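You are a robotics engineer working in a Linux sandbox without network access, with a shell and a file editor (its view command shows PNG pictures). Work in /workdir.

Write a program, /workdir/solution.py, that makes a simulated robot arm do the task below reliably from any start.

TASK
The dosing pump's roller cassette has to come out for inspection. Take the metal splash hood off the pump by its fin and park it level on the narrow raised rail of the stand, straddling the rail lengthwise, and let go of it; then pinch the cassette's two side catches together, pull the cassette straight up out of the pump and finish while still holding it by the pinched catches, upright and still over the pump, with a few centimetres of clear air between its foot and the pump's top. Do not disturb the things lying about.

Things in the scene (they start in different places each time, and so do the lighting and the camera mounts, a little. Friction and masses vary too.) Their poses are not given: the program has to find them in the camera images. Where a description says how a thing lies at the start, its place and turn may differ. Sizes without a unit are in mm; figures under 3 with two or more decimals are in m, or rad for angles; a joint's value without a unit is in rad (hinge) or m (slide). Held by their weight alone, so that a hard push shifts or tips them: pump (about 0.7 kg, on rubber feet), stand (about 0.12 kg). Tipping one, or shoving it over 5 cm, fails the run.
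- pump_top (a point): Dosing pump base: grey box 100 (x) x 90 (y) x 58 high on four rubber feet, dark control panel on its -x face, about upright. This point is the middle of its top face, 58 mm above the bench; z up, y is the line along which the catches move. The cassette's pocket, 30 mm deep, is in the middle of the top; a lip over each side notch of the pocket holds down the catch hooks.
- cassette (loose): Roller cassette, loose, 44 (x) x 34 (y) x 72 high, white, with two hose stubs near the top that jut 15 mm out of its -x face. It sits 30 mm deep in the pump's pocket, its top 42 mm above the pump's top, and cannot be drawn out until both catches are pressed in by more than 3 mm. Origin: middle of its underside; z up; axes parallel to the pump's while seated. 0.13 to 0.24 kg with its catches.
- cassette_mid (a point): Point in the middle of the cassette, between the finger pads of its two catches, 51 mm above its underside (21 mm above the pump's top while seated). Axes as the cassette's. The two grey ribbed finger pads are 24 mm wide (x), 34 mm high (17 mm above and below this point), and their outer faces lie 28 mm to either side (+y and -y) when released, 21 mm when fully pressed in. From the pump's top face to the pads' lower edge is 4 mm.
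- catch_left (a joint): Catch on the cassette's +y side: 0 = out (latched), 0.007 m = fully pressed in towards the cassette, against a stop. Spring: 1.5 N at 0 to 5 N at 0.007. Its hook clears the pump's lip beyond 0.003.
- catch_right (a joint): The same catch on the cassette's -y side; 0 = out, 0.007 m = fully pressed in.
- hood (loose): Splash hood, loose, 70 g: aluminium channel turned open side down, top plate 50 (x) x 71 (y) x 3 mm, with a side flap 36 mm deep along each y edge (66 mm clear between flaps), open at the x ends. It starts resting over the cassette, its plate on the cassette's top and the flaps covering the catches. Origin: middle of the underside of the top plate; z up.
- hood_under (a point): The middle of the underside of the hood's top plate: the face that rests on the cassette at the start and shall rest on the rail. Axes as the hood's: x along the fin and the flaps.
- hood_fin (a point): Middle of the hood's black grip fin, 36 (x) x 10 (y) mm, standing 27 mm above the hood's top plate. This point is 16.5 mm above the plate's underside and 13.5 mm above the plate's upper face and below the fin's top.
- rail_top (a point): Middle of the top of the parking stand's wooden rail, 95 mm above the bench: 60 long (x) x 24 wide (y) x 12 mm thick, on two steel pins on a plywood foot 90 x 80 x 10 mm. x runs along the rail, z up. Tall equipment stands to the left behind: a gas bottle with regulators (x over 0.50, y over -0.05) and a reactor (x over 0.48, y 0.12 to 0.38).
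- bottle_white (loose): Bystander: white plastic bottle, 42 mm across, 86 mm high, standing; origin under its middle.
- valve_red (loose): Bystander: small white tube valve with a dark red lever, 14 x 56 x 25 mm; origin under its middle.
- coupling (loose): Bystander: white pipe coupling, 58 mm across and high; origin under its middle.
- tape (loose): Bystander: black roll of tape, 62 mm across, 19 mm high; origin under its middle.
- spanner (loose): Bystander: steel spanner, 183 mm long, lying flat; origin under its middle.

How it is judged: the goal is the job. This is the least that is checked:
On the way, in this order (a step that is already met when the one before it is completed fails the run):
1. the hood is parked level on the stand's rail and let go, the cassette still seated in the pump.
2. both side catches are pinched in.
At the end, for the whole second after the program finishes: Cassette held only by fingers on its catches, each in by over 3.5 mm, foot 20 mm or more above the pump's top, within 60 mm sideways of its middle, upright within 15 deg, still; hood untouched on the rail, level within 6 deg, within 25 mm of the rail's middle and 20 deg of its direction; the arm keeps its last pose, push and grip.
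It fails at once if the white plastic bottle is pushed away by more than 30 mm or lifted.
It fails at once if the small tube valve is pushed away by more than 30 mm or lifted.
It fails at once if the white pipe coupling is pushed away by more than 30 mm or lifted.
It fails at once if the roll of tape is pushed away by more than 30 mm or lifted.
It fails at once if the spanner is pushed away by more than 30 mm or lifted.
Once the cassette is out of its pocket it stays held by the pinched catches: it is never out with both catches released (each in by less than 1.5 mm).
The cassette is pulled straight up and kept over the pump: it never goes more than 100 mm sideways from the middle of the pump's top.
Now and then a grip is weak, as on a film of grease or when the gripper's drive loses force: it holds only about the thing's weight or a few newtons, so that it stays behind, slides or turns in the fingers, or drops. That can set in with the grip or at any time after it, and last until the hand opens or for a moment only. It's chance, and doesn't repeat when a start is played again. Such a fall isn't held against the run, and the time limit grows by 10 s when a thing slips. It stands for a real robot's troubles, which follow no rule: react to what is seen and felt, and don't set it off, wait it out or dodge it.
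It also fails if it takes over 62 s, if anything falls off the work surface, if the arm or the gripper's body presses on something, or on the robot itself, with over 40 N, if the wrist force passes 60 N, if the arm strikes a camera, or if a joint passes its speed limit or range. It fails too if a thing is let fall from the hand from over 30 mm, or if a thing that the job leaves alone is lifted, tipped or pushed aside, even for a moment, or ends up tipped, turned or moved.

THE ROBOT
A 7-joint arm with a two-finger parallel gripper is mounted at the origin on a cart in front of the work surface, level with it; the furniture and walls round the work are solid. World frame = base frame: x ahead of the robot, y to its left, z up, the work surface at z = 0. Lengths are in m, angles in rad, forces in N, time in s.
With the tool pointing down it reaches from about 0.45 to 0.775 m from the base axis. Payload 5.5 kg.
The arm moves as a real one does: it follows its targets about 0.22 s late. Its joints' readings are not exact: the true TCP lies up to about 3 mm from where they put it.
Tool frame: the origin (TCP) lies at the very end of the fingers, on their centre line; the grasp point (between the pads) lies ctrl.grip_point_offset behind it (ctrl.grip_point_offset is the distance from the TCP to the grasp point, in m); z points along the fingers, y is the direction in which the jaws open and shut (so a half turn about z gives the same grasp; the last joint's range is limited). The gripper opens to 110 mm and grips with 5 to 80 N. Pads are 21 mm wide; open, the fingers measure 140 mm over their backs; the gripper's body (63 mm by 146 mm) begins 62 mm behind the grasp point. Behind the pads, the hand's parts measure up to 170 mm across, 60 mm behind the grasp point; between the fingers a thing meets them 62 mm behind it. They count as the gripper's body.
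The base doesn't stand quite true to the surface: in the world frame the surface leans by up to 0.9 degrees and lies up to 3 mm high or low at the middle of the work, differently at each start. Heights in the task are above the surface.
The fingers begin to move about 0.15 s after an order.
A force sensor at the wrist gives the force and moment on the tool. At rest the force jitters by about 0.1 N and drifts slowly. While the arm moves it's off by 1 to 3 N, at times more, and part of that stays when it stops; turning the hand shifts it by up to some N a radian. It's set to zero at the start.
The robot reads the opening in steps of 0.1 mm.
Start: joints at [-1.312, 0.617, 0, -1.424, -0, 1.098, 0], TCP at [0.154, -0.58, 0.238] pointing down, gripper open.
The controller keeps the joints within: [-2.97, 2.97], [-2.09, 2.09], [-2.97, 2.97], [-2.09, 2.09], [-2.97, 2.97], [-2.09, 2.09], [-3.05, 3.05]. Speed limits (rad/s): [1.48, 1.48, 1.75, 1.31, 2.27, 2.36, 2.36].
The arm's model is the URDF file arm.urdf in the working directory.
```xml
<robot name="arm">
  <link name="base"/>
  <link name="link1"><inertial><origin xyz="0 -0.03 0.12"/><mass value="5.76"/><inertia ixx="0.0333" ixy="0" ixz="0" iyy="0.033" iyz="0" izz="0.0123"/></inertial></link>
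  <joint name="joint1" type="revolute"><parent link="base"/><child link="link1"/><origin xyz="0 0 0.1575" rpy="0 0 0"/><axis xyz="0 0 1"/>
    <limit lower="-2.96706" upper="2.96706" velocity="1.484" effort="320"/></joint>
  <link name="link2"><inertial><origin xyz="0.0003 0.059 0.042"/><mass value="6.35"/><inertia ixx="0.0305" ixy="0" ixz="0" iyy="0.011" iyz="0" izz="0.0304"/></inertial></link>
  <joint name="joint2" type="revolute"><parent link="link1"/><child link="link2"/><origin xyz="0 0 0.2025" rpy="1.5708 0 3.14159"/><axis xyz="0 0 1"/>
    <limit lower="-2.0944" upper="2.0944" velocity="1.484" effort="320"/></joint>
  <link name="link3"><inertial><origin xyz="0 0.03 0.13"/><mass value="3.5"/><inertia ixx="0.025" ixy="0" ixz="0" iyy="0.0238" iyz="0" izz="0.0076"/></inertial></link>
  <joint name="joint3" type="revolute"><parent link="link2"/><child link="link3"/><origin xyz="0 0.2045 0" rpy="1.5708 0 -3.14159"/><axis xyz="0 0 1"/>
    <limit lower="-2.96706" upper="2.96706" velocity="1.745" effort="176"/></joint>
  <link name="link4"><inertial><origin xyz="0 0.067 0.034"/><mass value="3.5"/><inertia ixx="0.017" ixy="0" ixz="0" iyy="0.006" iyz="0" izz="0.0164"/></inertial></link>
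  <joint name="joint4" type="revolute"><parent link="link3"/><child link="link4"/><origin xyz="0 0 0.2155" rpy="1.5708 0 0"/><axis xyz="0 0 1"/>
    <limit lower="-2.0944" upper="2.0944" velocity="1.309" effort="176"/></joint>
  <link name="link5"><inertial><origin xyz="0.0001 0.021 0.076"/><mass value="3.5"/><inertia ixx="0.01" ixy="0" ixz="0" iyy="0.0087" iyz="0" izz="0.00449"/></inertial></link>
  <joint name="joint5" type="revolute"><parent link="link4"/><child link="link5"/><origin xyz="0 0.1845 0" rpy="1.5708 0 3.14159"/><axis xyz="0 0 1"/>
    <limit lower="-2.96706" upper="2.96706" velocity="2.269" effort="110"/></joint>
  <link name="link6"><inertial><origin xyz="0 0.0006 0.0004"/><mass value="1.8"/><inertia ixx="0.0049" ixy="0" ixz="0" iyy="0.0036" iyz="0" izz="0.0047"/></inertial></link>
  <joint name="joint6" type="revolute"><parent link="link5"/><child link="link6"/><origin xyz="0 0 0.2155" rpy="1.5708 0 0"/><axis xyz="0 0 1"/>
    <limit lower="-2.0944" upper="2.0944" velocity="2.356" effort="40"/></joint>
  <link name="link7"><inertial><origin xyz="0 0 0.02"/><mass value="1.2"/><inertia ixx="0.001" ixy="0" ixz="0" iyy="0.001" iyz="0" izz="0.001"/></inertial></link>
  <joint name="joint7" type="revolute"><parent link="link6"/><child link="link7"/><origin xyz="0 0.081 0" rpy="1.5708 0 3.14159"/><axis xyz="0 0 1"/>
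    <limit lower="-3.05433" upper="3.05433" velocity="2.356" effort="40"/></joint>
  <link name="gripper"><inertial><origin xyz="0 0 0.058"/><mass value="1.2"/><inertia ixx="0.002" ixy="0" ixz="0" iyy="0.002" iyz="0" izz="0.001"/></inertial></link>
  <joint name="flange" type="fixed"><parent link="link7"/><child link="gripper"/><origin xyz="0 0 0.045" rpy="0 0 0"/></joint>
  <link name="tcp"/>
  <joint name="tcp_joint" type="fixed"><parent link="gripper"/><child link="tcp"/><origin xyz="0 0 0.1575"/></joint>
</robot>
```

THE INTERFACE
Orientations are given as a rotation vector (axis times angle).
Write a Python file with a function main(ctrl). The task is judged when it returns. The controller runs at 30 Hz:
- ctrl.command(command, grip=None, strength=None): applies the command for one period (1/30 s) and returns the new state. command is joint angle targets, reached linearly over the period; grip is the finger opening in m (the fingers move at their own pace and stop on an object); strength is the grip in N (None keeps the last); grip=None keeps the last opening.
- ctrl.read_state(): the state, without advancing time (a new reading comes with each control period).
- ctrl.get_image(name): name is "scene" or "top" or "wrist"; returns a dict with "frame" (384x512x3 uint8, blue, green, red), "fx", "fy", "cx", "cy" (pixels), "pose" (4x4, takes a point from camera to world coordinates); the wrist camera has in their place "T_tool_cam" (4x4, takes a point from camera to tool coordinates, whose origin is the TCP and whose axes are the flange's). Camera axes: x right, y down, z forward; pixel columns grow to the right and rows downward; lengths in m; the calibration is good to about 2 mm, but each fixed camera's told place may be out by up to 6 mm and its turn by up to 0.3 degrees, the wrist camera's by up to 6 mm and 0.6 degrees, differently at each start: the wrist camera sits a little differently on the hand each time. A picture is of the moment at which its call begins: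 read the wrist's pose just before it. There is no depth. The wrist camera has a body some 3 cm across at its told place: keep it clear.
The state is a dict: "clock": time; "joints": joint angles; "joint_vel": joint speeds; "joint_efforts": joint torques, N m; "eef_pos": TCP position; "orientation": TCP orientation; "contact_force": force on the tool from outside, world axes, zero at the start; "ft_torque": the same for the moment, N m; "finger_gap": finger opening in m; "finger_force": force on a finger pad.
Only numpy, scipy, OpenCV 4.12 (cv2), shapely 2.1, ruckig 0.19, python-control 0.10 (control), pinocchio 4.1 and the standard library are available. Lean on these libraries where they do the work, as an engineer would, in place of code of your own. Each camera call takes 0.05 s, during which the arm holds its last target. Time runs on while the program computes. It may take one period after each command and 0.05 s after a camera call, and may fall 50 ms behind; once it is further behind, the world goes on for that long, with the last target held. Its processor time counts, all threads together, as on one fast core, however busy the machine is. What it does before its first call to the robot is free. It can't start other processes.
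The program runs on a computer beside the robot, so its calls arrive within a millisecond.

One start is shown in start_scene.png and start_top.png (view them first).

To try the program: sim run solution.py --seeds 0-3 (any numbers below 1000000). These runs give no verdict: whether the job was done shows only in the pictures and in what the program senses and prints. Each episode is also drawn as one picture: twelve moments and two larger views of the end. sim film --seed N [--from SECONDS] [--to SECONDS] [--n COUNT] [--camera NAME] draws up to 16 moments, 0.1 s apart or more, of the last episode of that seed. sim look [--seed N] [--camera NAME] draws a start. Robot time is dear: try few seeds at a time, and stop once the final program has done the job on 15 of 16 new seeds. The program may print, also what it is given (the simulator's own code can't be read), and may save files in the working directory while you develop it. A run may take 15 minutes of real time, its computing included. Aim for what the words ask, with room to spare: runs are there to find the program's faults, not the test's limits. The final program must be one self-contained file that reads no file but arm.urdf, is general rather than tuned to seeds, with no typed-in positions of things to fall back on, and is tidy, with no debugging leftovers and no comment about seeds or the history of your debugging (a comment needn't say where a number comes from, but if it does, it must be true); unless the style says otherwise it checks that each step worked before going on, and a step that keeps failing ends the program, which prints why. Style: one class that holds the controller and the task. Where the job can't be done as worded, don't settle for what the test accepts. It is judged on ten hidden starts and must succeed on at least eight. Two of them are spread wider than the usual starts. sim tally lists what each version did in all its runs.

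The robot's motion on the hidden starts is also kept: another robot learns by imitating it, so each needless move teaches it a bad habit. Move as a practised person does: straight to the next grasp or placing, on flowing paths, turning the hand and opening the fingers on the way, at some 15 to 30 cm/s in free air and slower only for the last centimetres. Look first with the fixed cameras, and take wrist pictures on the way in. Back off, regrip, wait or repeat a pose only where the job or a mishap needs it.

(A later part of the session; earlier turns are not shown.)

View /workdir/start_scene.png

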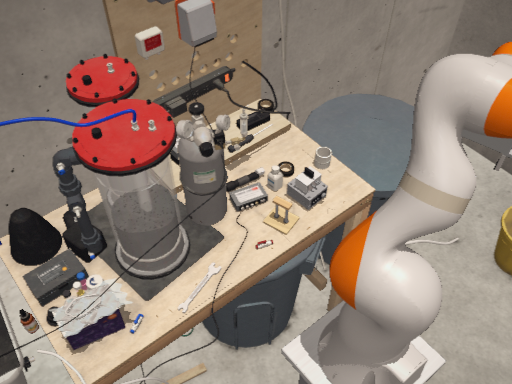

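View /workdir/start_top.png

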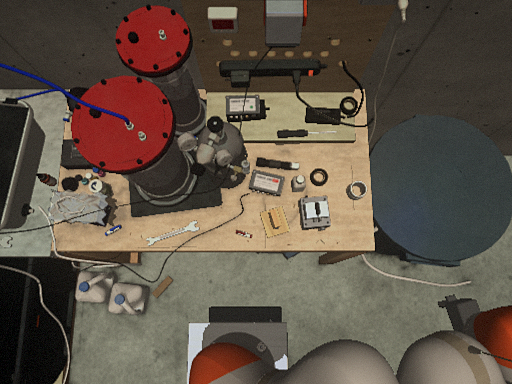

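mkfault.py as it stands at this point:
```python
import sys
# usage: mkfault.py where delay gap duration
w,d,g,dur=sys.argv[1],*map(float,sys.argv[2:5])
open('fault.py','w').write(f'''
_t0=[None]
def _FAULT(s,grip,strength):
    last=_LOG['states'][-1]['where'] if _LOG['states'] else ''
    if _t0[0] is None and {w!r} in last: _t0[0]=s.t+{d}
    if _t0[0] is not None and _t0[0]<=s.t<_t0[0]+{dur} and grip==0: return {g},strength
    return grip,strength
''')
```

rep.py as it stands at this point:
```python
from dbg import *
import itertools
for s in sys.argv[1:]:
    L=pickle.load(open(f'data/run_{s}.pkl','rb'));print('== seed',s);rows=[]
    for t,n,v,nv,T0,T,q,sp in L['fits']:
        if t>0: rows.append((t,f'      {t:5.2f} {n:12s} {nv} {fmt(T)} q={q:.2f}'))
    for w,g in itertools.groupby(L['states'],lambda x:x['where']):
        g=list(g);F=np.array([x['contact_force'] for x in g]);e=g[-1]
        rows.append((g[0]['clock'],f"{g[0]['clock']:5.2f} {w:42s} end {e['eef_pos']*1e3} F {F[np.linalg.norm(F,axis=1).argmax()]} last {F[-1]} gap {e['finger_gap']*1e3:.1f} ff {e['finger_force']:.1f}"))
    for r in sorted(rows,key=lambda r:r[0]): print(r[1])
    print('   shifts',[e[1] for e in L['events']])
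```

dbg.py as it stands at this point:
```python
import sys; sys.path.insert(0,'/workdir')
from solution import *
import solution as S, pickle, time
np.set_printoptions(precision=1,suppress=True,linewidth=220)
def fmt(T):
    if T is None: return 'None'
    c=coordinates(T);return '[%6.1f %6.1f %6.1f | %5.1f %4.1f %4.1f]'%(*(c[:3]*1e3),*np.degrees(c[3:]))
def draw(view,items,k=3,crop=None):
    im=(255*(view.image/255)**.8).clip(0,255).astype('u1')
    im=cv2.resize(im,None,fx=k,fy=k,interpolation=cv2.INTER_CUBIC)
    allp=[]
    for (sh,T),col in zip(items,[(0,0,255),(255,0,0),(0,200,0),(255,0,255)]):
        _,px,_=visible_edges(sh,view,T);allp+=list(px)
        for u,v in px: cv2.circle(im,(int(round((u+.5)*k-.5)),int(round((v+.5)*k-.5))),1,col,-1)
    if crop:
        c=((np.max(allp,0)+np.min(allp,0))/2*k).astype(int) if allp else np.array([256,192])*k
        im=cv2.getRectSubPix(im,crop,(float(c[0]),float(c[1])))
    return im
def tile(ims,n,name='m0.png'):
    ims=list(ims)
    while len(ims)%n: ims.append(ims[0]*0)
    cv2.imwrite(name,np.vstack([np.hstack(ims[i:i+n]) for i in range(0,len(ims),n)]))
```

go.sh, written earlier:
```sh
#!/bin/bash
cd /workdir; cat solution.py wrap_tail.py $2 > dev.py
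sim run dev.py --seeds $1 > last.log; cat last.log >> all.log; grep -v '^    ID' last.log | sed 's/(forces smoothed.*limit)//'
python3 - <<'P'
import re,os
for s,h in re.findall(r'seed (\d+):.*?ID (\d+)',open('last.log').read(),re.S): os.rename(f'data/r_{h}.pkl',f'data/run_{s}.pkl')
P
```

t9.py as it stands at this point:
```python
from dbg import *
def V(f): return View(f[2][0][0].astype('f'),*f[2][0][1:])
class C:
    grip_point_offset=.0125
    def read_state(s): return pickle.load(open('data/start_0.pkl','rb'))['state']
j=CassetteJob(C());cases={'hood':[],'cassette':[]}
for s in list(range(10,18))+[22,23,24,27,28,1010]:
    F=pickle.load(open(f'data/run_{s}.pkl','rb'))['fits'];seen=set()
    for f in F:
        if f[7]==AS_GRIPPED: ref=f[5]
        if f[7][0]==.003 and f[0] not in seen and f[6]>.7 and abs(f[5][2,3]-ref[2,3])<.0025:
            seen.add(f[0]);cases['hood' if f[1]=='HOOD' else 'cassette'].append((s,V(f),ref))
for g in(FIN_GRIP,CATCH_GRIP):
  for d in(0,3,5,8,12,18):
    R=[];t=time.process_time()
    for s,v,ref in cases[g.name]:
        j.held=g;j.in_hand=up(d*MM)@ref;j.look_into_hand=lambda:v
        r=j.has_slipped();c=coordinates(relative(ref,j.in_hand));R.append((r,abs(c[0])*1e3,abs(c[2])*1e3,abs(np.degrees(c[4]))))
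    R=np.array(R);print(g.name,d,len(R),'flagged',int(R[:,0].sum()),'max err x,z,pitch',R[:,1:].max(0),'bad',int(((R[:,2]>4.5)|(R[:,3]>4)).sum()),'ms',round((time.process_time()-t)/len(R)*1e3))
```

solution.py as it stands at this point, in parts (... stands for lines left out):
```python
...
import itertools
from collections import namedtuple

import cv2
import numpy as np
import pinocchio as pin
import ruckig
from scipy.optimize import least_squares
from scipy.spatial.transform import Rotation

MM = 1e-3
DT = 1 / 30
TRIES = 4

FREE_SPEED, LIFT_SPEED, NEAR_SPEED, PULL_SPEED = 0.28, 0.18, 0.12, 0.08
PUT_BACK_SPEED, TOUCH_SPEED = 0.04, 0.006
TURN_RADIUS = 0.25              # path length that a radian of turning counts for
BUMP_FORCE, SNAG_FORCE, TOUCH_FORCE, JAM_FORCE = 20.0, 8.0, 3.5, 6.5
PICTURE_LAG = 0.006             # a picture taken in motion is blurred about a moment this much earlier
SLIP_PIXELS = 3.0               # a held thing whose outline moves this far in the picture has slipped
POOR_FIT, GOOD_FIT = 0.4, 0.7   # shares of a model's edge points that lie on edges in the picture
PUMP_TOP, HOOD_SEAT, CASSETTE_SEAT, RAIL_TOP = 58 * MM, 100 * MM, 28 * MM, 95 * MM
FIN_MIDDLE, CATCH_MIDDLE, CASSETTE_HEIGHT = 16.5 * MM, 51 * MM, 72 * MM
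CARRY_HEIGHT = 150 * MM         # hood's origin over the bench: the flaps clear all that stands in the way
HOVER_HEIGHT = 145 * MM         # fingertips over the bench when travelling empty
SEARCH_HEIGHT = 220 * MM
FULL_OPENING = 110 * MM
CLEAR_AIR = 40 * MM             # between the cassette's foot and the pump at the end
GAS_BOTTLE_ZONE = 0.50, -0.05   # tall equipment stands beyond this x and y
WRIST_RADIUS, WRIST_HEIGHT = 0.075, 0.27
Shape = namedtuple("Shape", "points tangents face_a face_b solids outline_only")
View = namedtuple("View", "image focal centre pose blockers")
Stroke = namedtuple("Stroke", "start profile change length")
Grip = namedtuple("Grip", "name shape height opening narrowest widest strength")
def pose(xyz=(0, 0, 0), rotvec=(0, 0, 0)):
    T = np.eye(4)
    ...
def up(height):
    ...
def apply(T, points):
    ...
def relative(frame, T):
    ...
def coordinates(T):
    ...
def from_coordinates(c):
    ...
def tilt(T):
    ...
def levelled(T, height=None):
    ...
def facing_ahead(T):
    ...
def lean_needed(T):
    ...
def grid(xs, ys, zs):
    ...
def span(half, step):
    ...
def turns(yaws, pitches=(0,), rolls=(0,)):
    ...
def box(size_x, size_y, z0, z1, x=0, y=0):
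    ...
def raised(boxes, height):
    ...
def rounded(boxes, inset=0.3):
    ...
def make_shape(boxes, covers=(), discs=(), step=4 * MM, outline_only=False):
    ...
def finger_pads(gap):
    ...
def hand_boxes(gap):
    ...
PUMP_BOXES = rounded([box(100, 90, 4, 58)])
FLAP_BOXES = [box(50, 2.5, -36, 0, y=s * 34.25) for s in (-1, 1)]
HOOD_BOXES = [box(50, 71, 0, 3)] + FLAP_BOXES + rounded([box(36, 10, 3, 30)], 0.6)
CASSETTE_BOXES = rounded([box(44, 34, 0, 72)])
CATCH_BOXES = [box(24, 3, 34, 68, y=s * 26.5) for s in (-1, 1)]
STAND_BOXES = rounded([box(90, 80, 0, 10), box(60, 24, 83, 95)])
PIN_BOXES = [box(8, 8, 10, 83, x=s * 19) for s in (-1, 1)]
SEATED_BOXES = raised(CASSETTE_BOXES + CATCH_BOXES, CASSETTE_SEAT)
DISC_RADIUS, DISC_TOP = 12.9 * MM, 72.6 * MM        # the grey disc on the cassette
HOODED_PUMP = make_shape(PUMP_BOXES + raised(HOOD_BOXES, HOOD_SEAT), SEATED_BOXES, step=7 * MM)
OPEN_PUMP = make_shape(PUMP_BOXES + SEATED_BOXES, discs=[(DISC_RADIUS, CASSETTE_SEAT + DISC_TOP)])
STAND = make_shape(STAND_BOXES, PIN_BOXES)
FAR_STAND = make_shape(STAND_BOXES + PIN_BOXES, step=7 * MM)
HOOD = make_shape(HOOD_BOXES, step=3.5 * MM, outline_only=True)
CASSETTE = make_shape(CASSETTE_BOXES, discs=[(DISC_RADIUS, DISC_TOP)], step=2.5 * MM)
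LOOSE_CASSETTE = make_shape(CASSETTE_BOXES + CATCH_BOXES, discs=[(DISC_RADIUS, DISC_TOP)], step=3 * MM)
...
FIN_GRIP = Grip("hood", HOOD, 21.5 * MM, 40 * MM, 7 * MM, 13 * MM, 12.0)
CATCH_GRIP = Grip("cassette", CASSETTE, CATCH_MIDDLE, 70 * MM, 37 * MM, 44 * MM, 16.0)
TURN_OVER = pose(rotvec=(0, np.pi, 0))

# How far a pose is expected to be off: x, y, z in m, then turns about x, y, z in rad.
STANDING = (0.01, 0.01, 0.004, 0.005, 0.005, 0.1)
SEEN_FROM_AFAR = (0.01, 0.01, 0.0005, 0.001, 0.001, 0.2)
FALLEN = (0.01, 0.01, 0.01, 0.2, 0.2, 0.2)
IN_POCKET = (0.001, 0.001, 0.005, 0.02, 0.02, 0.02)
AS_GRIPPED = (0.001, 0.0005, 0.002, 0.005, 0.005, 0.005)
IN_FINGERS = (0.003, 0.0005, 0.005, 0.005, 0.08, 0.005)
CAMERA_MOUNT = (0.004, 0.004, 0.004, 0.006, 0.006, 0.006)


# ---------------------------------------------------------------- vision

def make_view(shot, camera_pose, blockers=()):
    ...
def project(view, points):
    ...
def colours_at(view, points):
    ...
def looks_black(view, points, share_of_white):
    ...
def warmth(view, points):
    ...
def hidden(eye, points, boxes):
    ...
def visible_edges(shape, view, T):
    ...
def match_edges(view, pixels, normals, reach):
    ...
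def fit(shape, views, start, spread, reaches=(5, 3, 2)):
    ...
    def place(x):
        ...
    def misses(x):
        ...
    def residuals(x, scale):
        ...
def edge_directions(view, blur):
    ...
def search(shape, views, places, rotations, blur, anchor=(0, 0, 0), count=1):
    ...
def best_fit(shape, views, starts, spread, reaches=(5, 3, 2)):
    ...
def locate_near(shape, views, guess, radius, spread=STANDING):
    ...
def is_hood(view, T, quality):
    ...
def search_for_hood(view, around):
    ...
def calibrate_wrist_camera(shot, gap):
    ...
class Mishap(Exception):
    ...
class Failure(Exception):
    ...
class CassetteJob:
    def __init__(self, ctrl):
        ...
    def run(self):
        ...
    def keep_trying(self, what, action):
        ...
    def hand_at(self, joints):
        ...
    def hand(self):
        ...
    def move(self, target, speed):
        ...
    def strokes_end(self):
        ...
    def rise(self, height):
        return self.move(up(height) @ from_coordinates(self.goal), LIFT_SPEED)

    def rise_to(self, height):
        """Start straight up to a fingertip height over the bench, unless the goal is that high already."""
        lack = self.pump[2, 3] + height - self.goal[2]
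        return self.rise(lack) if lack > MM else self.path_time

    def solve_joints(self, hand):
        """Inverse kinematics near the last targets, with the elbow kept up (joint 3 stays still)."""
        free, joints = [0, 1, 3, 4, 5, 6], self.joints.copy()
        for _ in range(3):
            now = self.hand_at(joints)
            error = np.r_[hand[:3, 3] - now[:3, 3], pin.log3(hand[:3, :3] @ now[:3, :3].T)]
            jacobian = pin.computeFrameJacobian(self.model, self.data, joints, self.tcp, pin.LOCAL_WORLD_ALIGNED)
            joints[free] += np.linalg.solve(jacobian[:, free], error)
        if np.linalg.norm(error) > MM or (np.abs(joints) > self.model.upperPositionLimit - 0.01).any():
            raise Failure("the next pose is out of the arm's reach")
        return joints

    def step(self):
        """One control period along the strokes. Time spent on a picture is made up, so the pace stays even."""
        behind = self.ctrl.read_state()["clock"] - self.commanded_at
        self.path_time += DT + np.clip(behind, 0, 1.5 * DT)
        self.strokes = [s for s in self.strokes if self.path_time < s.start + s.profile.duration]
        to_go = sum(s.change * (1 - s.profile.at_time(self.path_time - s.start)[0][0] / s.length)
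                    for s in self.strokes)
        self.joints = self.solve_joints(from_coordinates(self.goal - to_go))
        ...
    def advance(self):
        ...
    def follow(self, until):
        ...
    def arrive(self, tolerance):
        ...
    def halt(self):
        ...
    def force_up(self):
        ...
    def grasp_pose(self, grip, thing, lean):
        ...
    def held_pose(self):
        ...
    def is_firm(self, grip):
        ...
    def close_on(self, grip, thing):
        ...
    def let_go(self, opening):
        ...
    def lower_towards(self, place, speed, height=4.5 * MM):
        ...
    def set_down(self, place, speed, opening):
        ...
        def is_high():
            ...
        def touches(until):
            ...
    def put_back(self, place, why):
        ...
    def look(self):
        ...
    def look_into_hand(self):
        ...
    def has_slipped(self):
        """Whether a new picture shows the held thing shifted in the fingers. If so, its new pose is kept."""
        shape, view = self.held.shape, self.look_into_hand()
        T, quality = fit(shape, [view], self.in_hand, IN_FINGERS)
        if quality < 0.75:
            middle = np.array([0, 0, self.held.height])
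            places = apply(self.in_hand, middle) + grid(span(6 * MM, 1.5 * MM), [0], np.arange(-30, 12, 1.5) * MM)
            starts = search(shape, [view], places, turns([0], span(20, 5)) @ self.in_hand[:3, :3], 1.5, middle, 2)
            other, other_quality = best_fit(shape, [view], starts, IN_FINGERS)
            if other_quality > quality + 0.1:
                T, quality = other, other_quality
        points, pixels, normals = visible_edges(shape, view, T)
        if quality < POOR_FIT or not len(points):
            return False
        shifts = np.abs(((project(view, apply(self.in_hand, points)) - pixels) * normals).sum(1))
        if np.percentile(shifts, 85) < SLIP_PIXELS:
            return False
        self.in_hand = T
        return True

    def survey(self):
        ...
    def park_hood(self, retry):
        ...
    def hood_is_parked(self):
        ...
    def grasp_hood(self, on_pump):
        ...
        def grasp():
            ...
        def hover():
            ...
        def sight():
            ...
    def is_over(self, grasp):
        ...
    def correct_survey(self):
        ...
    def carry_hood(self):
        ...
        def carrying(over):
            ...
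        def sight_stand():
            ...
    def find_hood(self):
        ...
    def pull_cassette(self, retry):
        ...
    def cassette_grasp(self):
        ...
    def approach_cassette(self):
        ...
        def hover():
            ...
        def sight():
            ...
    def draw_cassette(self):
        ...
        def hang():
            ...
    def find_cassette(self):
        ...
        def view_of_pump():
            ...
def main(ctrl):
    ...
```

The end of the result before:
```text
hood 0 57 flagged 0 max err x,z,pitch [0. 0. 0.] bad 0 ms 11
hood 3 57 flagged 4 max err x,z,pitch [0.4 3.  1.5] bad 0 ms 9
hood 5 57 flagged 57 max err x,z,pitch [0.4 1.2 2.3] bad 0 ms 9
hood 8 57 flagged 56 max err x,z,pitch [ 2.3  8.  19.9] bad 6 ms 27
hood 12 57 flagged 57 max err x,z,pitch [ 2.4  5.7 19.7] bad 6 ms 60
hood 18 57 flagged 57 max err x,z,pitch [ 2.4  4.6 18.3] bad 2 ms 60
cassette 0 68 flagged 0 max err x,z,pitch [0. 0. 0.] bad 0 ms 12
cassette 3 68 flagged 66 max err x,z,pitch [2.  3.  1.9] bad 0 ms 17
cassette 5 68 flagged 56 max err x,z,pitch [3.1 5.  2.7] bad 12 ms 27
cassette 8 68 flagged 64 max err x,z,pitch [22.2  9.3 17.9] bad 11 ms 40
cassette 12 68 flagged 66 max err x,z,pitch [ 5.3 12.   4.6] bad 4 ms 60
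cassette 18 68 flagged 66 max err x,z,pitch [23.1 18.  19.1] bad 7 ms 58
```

```bash
cd /workdir; cp solution.py v1.py; python3 - <<'E'
s=open('solution.py').read()
def rep(a,b):
    global s
    assert s.count(a)==1,a
    s=s.replace(a,b)
def between(a,b,new):
    global s
    i=s.index(a);j=s.index(b,i);s=s[:i]+new+s[j:]
between("        T, quality = fit(shape, [view], self.in_hand, IN_FINGERS)","        points, pixels, normals = visible_edges(shape, view, T)\n        if quality < POOR_FIT or not",'''        middle, upright = np.array([0, 0, self.held.height]), self.in_hand[:3, :3]
        places = apply(self.in_hand, middle + grid([0], [0], np.arange(-30, 12, 0.75) * MM))
        T, quality = best_fit(shape, [view], search(shape, [view], places, upright[None], 1.2, middle), SLID)
        if quality < GOOD_FIT:      # a turn is believed only if a plain slide doesn't explain the picture
            places = apply(self.in_hand, middle + grid(span(3 * MM, 1.5 * MM), [0], np.arange(-30, 12, 1.5) * MM))
            starts = search(shape, [view], places, turns([0], span(15, 3)) @ upright, 1.5, middle, count=2)
            turned, turned_quality = best_fit(shape, [view], starts, TURNED)
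            if turned_quality > max(quality + 0.2, GOOD_FIT):
                T, quality = turned, turned_quality
''')
rep("IN_FINGERS = (0.003, 0.0005, 0.005, 0.005, 0.08, 0.005)","SLID = (0.001, 0.0005, 0.002, 0.005, 0.015, 0.005)\nTURNED = (0.003, 0.0005, 0.003, 0.005, 0.05, 0.005)")
between("    def solve_joints(","    def step(",'''    def solve_joints(self, hand):
        """Inverse kinematics near the last targets, joint 3 kept still. At a joint's limit the hand's tilt yields."""
        free, joints = [0, 1, 3, 4, 5, 6], self.joints.copy()
        limits, weights = self.model.upperPositionLimit[free] - 0.02, np.array([1, 1, 1, 0.01, 0.01, 0.01])
        for _ in range(3):
            now = self.hand_at(joints)
            error = np.r_[hand[:3, 3] - now[:3, 3], pin.log3(hand[:3, :3] @ now[:3, :3].T)]
            jacobian = pin.computeFrameJacobian(self.model, self.data, joints, self.tcp, pin.LOCAL_WORLD_ALIGNED)
            joints[free] += lsq_linear(weights[:, None] * jacobian[:, free], weights * error,
                                       (-limits - joints[free], limits - joints[free]), method="bvls").x
        if np.linalg.norm(error[:3]) > MM or np.linalg.norm(error[3:]) > 0.25:
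            raise Failure("the next pose is out of the arm's reach")
        return joints

''')
rep("import least_squares","import least_squares, lsq_linear")
open('solution.py','w').write(s)
E
cat >> t9.py <<'E'
print('turned about the grasp point')
for g in(FIN_GRIP,CATCH_GRIP):
  for d,a in((0,5),(3,-5),(5,10),(8,-10)):
    R=[]
    for s,v,ref in cases[g.name]:
        j.held=g;j.in_hand=ref@pose((0,0,g.height+d*MM),(0,np.radians(a),0))@up(-g.height);j.look_into_hand=lambda:v
        r=j.has_slipped();c=coordinates(relative(ref,j.in_hand));R.append((r,abs(c[0])*1e3,abs(c[2])*1e3,abs(np.degrees(c[4]))))
    R=np.array(R);print(g.name,d,a,'flagged',int(R[:,0].sum()),'of',len(R),'median',np.median(R[:,1:],0),'max',R[:,1:].max(0))
j=CassetteJob(C());a=j.goal.copy();b=np.array([.443,-.1,.1,.1,-.3,0]);t=time.process_time()
try:
  for u in np.linspace(0,1,80):
    j.joints=j.solve_joints(from_coordinates(a+(b-a)*u))
except Failure as e: print(u,e)
print(j.joints.round(3).tolist(),fmt(j.hand_at(j.joints)),(time.process_time()-t)/80)
E
sed -i 's/j.in_hand=up(d\*MM)@ref/j.in_hand=ref@up(d*MM)/' t9.py; OMP_NUM_THREADS=1 python3 t9.py
```

```text
hood 0 57 flagged 0 max err x,z,pitch [0. 0. 0.] bad 0 ms 24
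hood 3 57 flagged 0 max err x,z,pitch [0. 3. 0.] bad 0 ms 25
hood 5 57 flagged 53 max err x,z,pitch [0.4 5.  0.9] bad 4 ms 27
hood 8 57 flagged 57 max err x,z,pitch [0.4 0.9 0.9] bad 0 ms 27
hood 12 57 flagged 57 max err x,z,pitch [0.4 0.8 0.9] bad 0 ms 29
hood 18 57 flagged 57 max err x,z,pitch [0.4 0.8 0.9] bad 0 ms 27
cassette 0 68 flagged 0 max err x,z,pitch [0. 0. 0.] bad 0 ms 26
cassette 3 68 flagged 68 max err x,z,pitch [0.9 0.9 0.8] bad 0 ms 26
cassette 5 68 flagged 68 max err x,z,pitch [0.9 1.1 0.8] bad 0 ms 26
cassette 8 68 flagged 68 max err x,z,pitch [0.9 1.1 0.8] bad 0 ms 20
cassette 12 68 flagged 68 max err x,z,pitch [0.9 1.  0.8] bad 0 ms 23
cassette 18 68 flagged 68 max err x,z,pitch [0.9 1.  0.8] bad 0 ms 18
turned about the grasp point
hood 0 5 flagged 15 of 57 median [1.9 0.1 5. ] max [ 1.9  1.1 12.2]
hood 3 -5 flagged 31 of 57 median [0.4 0.7 1.7] max [1.9 3.1 5. ]
hood 5 10 flagged 56 of 57 median [0.1 0.3 0.5] max [ 3.7  5.3 10. ]
hood 8 -10 flagged 56 of 57 median [0.1 0.3 0.6] max [ 3.7  8.3 10. ]
cassette 0 5 flagged 68 of 68 median [3.3 2.3 3.7] max [ 4.7 10.3  5.2]
cassette 3 -5 flagged 68 of 68 median [0.9 0.7 0.6] max [ 5.3 11.1  4.8]
cassette 5 10 flagged 68 of 68 median [0.7 0.6 0.5] max [ 8.1 12.8  9.7]
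cassette 8 -10 flagged 67 of 68 median [0.6 0.4 0.5] max [11.7 15.4 10.3]
[-0.295, 0.529, -0.0, -2.074, 0.286, 0.426, -0.657] [ 443.1 -100.0  100.0 |   6.0 -9.4  3.3] 0.00036584854999999195
```

```bash
cd /workdir; python3 mkfault.py carry_hood 0.62 0.0104 0.03; ./go.sh 1010 fault.py | grep -v drawn;  python3 rep.py 1010 | cut -c1-160 | sed -n '/close_on/,/approach/p;$p' | head -24; python3 mkfault.py draw_cas 0.75 0.06 0.06; ./go.sh 30 fault.py | grep -v drawn; python3 rep.py 30 | cut -c1-180 | sed -n '/draw_c/,$p'
```

```text
seed 1010: ran (12.01 s, 0.16 s of it while the program computed)
  peaks : {'wrist_N': 20.38, 'joint_speed': 0.4}
  printed:
    Done: the hood is parked 0.1 mm from the rail's middle; the cassette hangs 40 mm over the pump, tilted 0.2 deg, pinched to 40.5 mm.
1 run
 2.88 park_hood/grasp_hood/close_on              end [ 444.3 -393.4  106.8] F [-0.3  1.   5.1] last [-0.3  1.   5.1] gap 9.9 ff 12.0
       3.17 HOOD         1 [  -0.2    0.1   -7.9 |   0.0 -0.2 -0.0] q=0.83
 3.26 park_hood/carry_hood/advance               end [ 444.1 -158.5  150.5] F [-0.6  1.3  6.8] last [-0.2  2.4  1.4] gap 9.9 ff 12.0
       3.56 HOOD         1 [  -0.3    0.0   -8.0 |  -0.0 -0.6 -0.0] q=0.89
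       4.38 HOOD         1 [  -0.4   -0.0   -8.4 |   0.1 -0.9  0.0] q=0.74
       4.38 STAND        3 [ 443.0 -146.1   -3.3 |  11.4 -0.2  0.1] q=0.47
       4.62 HOOD         1 [  -0.6    0.0   -8.7 |   0.1 -0.8 -0.0] q=0.88
       4.62 STAND        3 [ 442.9 -145.8   -3.9 |   5.9 -0.5  0.1] q=0.56
       4.94 HOOD         1 [  -0.5    0.0   -8.6 |   0.1 -0.8 -0.0] q=0.88
       4.94 STAND        3 [ 442.9 -148.5   -2.6 |   8.7 -0.4 -0.0] q=0.62
 5.03 park_hood/set_down/touches/advance         end [ 442.5 -148.6  102.7] F [-2.5  0.3 10.7] last [-2.5  0.3 10.7] gap 9.9 ff 12.0
 5.99 park_hood/set_down/let_go                  end [ 442.5 -148.6  103.2] F [-5.4  1.8 24.2] last [-0.1  0.6  0.2] gap 62.6 ff 0.0
 6.33 park_hood/advance                          end [ 442.4 -148.6  106.9] F [ 0.1  0.5 -0.9] last [ 0.1  0.4 -0.2] gap 70.0 ff 0.0
       6.59 HOOD         1 [ 442.1 -148.6   94.5 |   9.1 -1.2 -0.2] q=0.80
 6.67 pull_cassette/approach_cassette/advance    end [ 445.9 -389.9  125.9] F [-0.2  2.4  1.9] last [-0.9  1.3  1.1] gap 70.0 ff 0.0
 8.78 pull_cassette/close_on                     end [ 445.7 -394.6   64.6] F [-2.   1.7 16.8] last [-2.7  2.2 13.3] gap 40.7 ff 16.1
       9.04 CASSETTE     1 [  -0.3    0.1  -39.2 |   0.1  0.1  0.1] q=0.88
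 9.12 pull_cassette/draw_cassette/advance        end [ 445.5 -394.5  134.7] F [-3.1  2.3 14.5] last [-0.2  0.7 -1.7] gap 40.5 ff 16.0
       9.43 CASSETTE     1 [  -0.6    0.1  -39.5 |   0.1  0.3  0.1] q=0.91
       9.81 CASSETTE     1 [  -0.4   -0.0  -39.8 |   0.1  0.0  0.0] q=0.93
      10.16 CASSETTE     1 [  -0.5    0.0  -39.9 |   0.1  0.0  0.1] q=0.97
      10.54 CASSETTE     1 [  -0.5    0.1  -39.9 |   0.1  0.1  0.1] q=0.96
      10.66 CASSETTE     1 [  -0.4    0.1  -39.8 |   0.1  0.0  0.1] q=0.95
   shifts [0.2, 0.4, 0.4, 0.3, 0.3, 0.4, 0.4, 0.4, 0.3]
seed 30: ran (17.36 s, 0.12 s of it while the program computed)
  peaks : {'wrist_N': 15.05, 'joint_speed': 0.7}
  printed:
    13.9 s: the pinch on the catches has weakened
    Done: the hood is parked 0.2 mm from the rail's middle; the cassette hangs 40 mm over the pump, tilted 0.2 deg, pinched to 40.5 mm.
1 run
10.03 pull_cassette/draw_cassette/advance        end [ 592.3 -390.   119.8] F [-2.7  2.1 11.3] last [-0.2  0.3 -1.3] gap 42.1 ff 4.8
      10.32 CASSETTE     1 [  -1.3   -0.2  -38.9 |  -0.1  0.6 -0.2] q=0.99
      10.68 CASSETTE     1 [  -0.7   -0.3  -39.5 |  -0.1 -0.0 -0.3] q=0.94
10.99 pull_cassette/draw_cassette/put_back/advance end [ 592.2 -390.   122. ] F [ 0.3 -0.5 -2.6] last [-0.1 -0.2 -2.1] gap 40.5 ff 16.0
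      11.22 CASSETTE     1 [  -0.6   -0.4  -39.2 |  -0.1  0.0 -0.4] q=0.96
11.31 pull_cassette/draw_cassette/put_back/set_down/touches/advance end [ 592.3 -390.    65.5] F [-1.   0.7  4.7] last [-1.   0.7  4.7] gap 40.6 ff 16.0
13.64 pull_cassette/draw_cassette/put_back/set_down/let_go end [ 592.3 -390.    65.9] F [-2.7  2.2 10.1] last [-0.   0.2 -0. ] gap 64.7 ff 0.0
      13.88 CASSETTE     1 [ 591.3 -390.5   26.6 |  15.9  0.4 -0.4] q=0.96
13.96 pull_cassette/arrive                       end [ 592.1 -390.1   65.9] F [-0.4  0.1 -0.4] last [-0.4  0.1 -0.4] gap 70.0 ff 0.0
14.12 pull_cassette/close_on                     end [ 591.5 -390.4   65.5] F [-2.7  3.5 13.1] last [-1.7  1.7  7.2] gap 40.6 ff 16.0
      14.39 CASSETTE     1 [  -0.3   -0.1  -38.9 |  -0.0  0.5 -0.1] q=0.93
14.47 pull_cassette/draw_cassette/advance        end [ 591.  -390.6  135.1] F [-1.3  1.8  8.3] last [-0.2  0.2 -2.1] gap 40.5 ff 16.0
      14.74 CASSETTE     1 [  -0.8   -0.2  -38.7 |  -0.1  1.0 -0.2] q=0.99
      15.09 CASSETTE     1 [  -0.7   -0.1  -38.7 |  -0.1  0.9 -0.2] q=0.94
      15.44 CASSETTE     1 [   0.3   -0.5  -39.2 |  -0.1  0.1 -0.4] q=0.95
      15.82 CASSETTE     1 [   0.3   -0.4  -39.2 |  -0.1  0.1 -0.4] q=0.95
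      16.01 CASSETTE     1 [   0.3   -0.4  -39.2 |  -0.1  0.1 -0.4] q=0.95
   shifts [0.2, 0.5, 0.4, 0.4, 0.4, 0.5, 0.6, 0.3, 0.3, 0.8, 0.7, 0.7]
```

```bash
cd /workdir; python3 mkfault.py carry_hood 0.6 0.0125 0.065; ./go.sh 1010 fault.py | grep -v drawn;  python3 rep.py 1010 | cut -c1-160 | sed -n '/carry_hood/,/approach/p;$p' | head -24
```

```text
seed 1010: ran (15.87 s, 0.44 s of it while the program computed)
  peaks : {'wrist_N': 8.14, 'joint_speed': 0.48}
  printed:
    7.9 s: the hood doesn't sit well on the rail
    13.6 s: can't make out the stand
    14.1 s: can't make out the stand
    14.5 s: can't make out the stand
    Stopped: could not park the hood in 4 tries.
1 run
 3.30 park_hood/carry_hood/advance               end [ 443.7 -155.9  149.2] F [-0.4  1.1  5.7] last [-0.3  1.6  1.4] gap 10.5 ff 11.4
       3.60 HOOD         1 [  -0.3    0.0   -7.9 |  -0.0 -0.7 -0.0] q=0.90
       4.42 HOOD         1 [  -0.3    0.1  -20.1 |  -0.1 -0.2 -0.1] q=0.35
       4.42 HOOD         1 [   6.8   -0.2   -3.5 |  -0.1 -9.8  0.1] q=0.40
       4.42 HOOD         1 [  -0.8    0.2  -26.8 |  -0.0 -8.6 -0.0] q=0.23
       4.42 STAND        3 [ 442.9 -145.5   -3.4 |  11.2 -0.2  0.0] q=0.43
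       4.67 HOOD         1 [  -0.3    0.2  -19.7 |  -0.0 -0.3 -0.1] q=0.26
       4.67 HOOD         1 [   5.9   -0.3   -4.6 |  -0.0 -8.0 -0.0] q=0.40
       4.67 HOOD         1 [  -6.2    0.3  -35.3 |  -0.0  6.5 -0.0] q=0.27
       4.67 STAND        3 [ 442.5 -147.7   -4.2 |   8.8 -0.2 -0.3] q=0.65
       5.02 HOOD         1 [  -0.5    0.4  -21.0 |  -0.1 -0.6  0.0] q=0.23
       5.02 HOOD         1 [   5.4   -0.4   -5.6 |  -0.1 -7.7 -0.0] q=0.39
       5.02 HOOD         1 [  -7.8    0.4  -39.4 |  -0.2 14.2 -0.1] q=0.22
       5.02 STAND        3 [ 444.4 -145.4   -7.0 |   9.7 -0.4 -0.3] q=0.39
 5.10 park_hood/set_down/touches/advance         end [ 442.3 -147.4   93.7] F [-0.8  0.4  1.6] last [-0.2  0.6 -0.5] gap 10.5 ff 11.4
 7.27 park_hood/set_down/let_go                  end [ 442.3 -147.4   92.9] F [ 0.2 -0.9  1.2] last [-0.3  0.5  0.5] gap 62.8 ff 0.0
 7.60 park_hood/advance                          end [ 442.2 -147.3  100.8] F [-0.3  0.3 -1.4] last [-0.1  1.  -0.9] gap 70.0 ff 0.0
       7.93 HOOD         1 [ 442.4 -147.8   90.3 |   7.6 -5.6  3.3] q=0.15
       7.93 HOOD         1 [ 449.9 -146.7   89.2 |  15.5 -4.4  5.6] q=0.35
 8.07 park_hood/find_hood/advance                end [ 442.6 -147.5  160.9] F [-0.6  0.6  5.6] last [-0.9  0.9 -0. ] gap 110.0 ff 0.0
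 8.73 park_hood/find_hood/arrive                 end [ 442.3 -147.4  216.7] F [0.8 0.8 2.1] last [0.1 0.4 0.9] gap 110.0 ff 0.0
       9.30 HOOD         1 [ 339.9 -123.7   35.9 |  -0.5  6.7 -1.6] q=0.34
       9.30 HOOD         1 [ 438.8 -157.5   36.4 |  15.0 -2.1  8.9] q=0.97
       9.30 HOOD         1 [ 347.8 -123.3   49.7 |  -0.1 -0.4 -1.6] q=0.34
```

```bash
cd /workdir; python3 - <<'E'
from dbg import *
L=pickle.load(open('data/run_1010.pkl','rb'));ims=[]
for n,st,c in L['shots'][6:15]:
    im=c['frame'].copy();cv2.putText(im,f"{st['clock']:.2f} {st['finger_gap']*1e3:.1f}",(5,20),0,.6,(0,0,255),2);ims.append(im)
tile(ims,3)
for x in L['states']:
    if 3.9<x['clock']<4.5: print(round(x['clock'],2),x['eef_pos']*1e3,round(x['finger_gap']*1e3,1),round(x['finger_force'],1))
E
python3 rep.py 1010 | cut -c1-150 | tail -28
```

View /workdir/m0.png

```text
3.92 [ 444.4 -389.1  147.8] 9.9 12.0
3.95 [ 444.4 -386.7  149.6] 9.9 12.0
3.98 [ 444.5 -383.7  151.1] 9.9 12.0
4.02 [ 444.5 -379.8  152.2] 9.9 12.0
4.05 [ 444.5 -375.2  153. ] 9.9 12.0
4.08 [ 444.6 -369.9  153.7] 10.7 0.0
4.12 [ 444.7 -363.8  154.2] 11.7 0.0
4.15 [ 444.8 -357.   154.5] 10.7 11.3
4.18 [ 444.9 -349.6  154.8] 10.5 11.4
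4.22 [ 445.1 -341.8  155. ] 10.5 11.4
4.25 [ 445.2 -333.5  155.1] 10.5 11.4
4.28 [ 445.3 -325.1  155.3] 10.5 11.4
4.32 [ 445.4 -316.3  155.4] 10.5 11.4
4.35 [ 445.5 -307.5  155.4] 10.5 11.4
4.38 [ 445.6 -298.5  155.5] 10.5 11.4
4.42 [ 445.7 -289.4  155.5] 10.5 11.4
10.54 park_hood/grasp_hood/advance               end [ 438.6 -158.    82.4] F [-0.7  0.6  1.6] last [-0.4 -0.3  1.4] gap 40.0 ff 0.0
      11.31 HOOD         1 [ 438.0 -156.3   36.9 |  15.4 -1.6  8.3] q=0.77
11.39 park_hood/grasp_hood/arrive                end [ 438.2 -157.7   49.6] F [-0.5  0.6 -1.4] last [-0.6  0.5 -0.4] gap 40.0 ff 0.0
11.72 park_hood/grasp_hood/close_on              end [ 438.1 -157.7   46.1] F [-0.9  0.   6.4] last [-0.9  0.   6.4] gap 10.0 ff 12.0
      12.03 HOOD         1 [  -0.0    0.3   -7.9 |   0.0 -0.0 -0.1] q=0.88
12.11 park_hood/carry_hood/advance               end [ 442.5 -148.   155.4] F [-1.5  0.3  8.9] last [-0.5  0.3 -0.2] gap 9.9 ff 12.0
      12.51 HOOD         1 [  -0.0    0.2   -7.8 |  -0.0 -0.1 -0.1] q=0.91
      12.89 HOOD         1 [   0.2    0.0   -7.0 |   0.0  0.0 -0.1] q=0.89
      12.89 STAND        3 [ 446.4 -139.1   -6.9 |  14.1 -0.1 -0.4] q=0.20
      13.14 HOOD         1 [   0.1    0.0   -7.0 |  -0.0  0.1 -0.0] q=0.90
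      13.14 STAND        3 [ 447.8 -141.4   -4.9 |  15.4 -0.1 -0.1] q=0.15
      13.56 HOOD         1 [   0.2    0.1   -6.9 |   0.0 -0.0 -0.1] q=0.93
      13.56 STAND        3 [ 431.8 -157.5   -5.3 |   9.2 -0.2 -0.1] q=0.19
      13.56 HOOD         1 [   0.2    0.1   -6.9 |   0.0 -0.0 -0.1] q=0.93
      13.56 HOOD         1 [   0.2    0.1   -6.9 |   0.0 -0.0 -0.1] q=0.94
      13.56 STAND        3 [ 449.2 -154.3   -9.8 |  12.5 -0.3 -0.4] q=0.25
      13.56 HOOD         1 [   0.2    0.1   -7.0 |   0.0 -0.0 -0.1] q=0.93
      13.56 STAND        3 [ 448.8 -152.0   -4.1 |  14.3 -0.2 -0.2] q=0.21
      14.12 HOOD         1 [   0.1    0.0   -7.1 |  -0.0  0.0 -0.1] q=0.93
      14.12 STAND        3 [ 449.8 -149.7    1.4 |  15.4 -0.1 -0.4] q=0.28
      14.12 HOOD         1 [   0.1   -0.0   -7.1 |  -0.0  0.1 -0.1] q=0.95
      14.12 HOOD         1 [   0.1    0.0   -7.0 |   0.0  0.0 -0.2] q=0.92
      14.12 STAND        3 [ 449.3 -149.3    0.3 |  14.8 -0.2 -0.4] q=0.25
      14.12 HOOD         1 [   0.1    0.0   -7.1 |  -0.0  0.0 -0.1] q=0.93
      14.12 STAND        3 [ 450.2 -149.6   -1.1 |  16.3 -0.3 -0.4] q=0.22
      14.53 HOOD         1 [   0.1   -0.0   -7.1 |  -0.0  0.0 -0.1] q=0.92
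      14.53 STAND        3 [ 450.9 -149.7   -0.5 |  17.4 -0.5 -0.3] q=0.23
   shifts [0.2, 0.1, 0.7, 0.6, 0.6, 0.6, 0.6, 0.6, 0.7, 0.7, 0.7, 0.7, 0.7]
```

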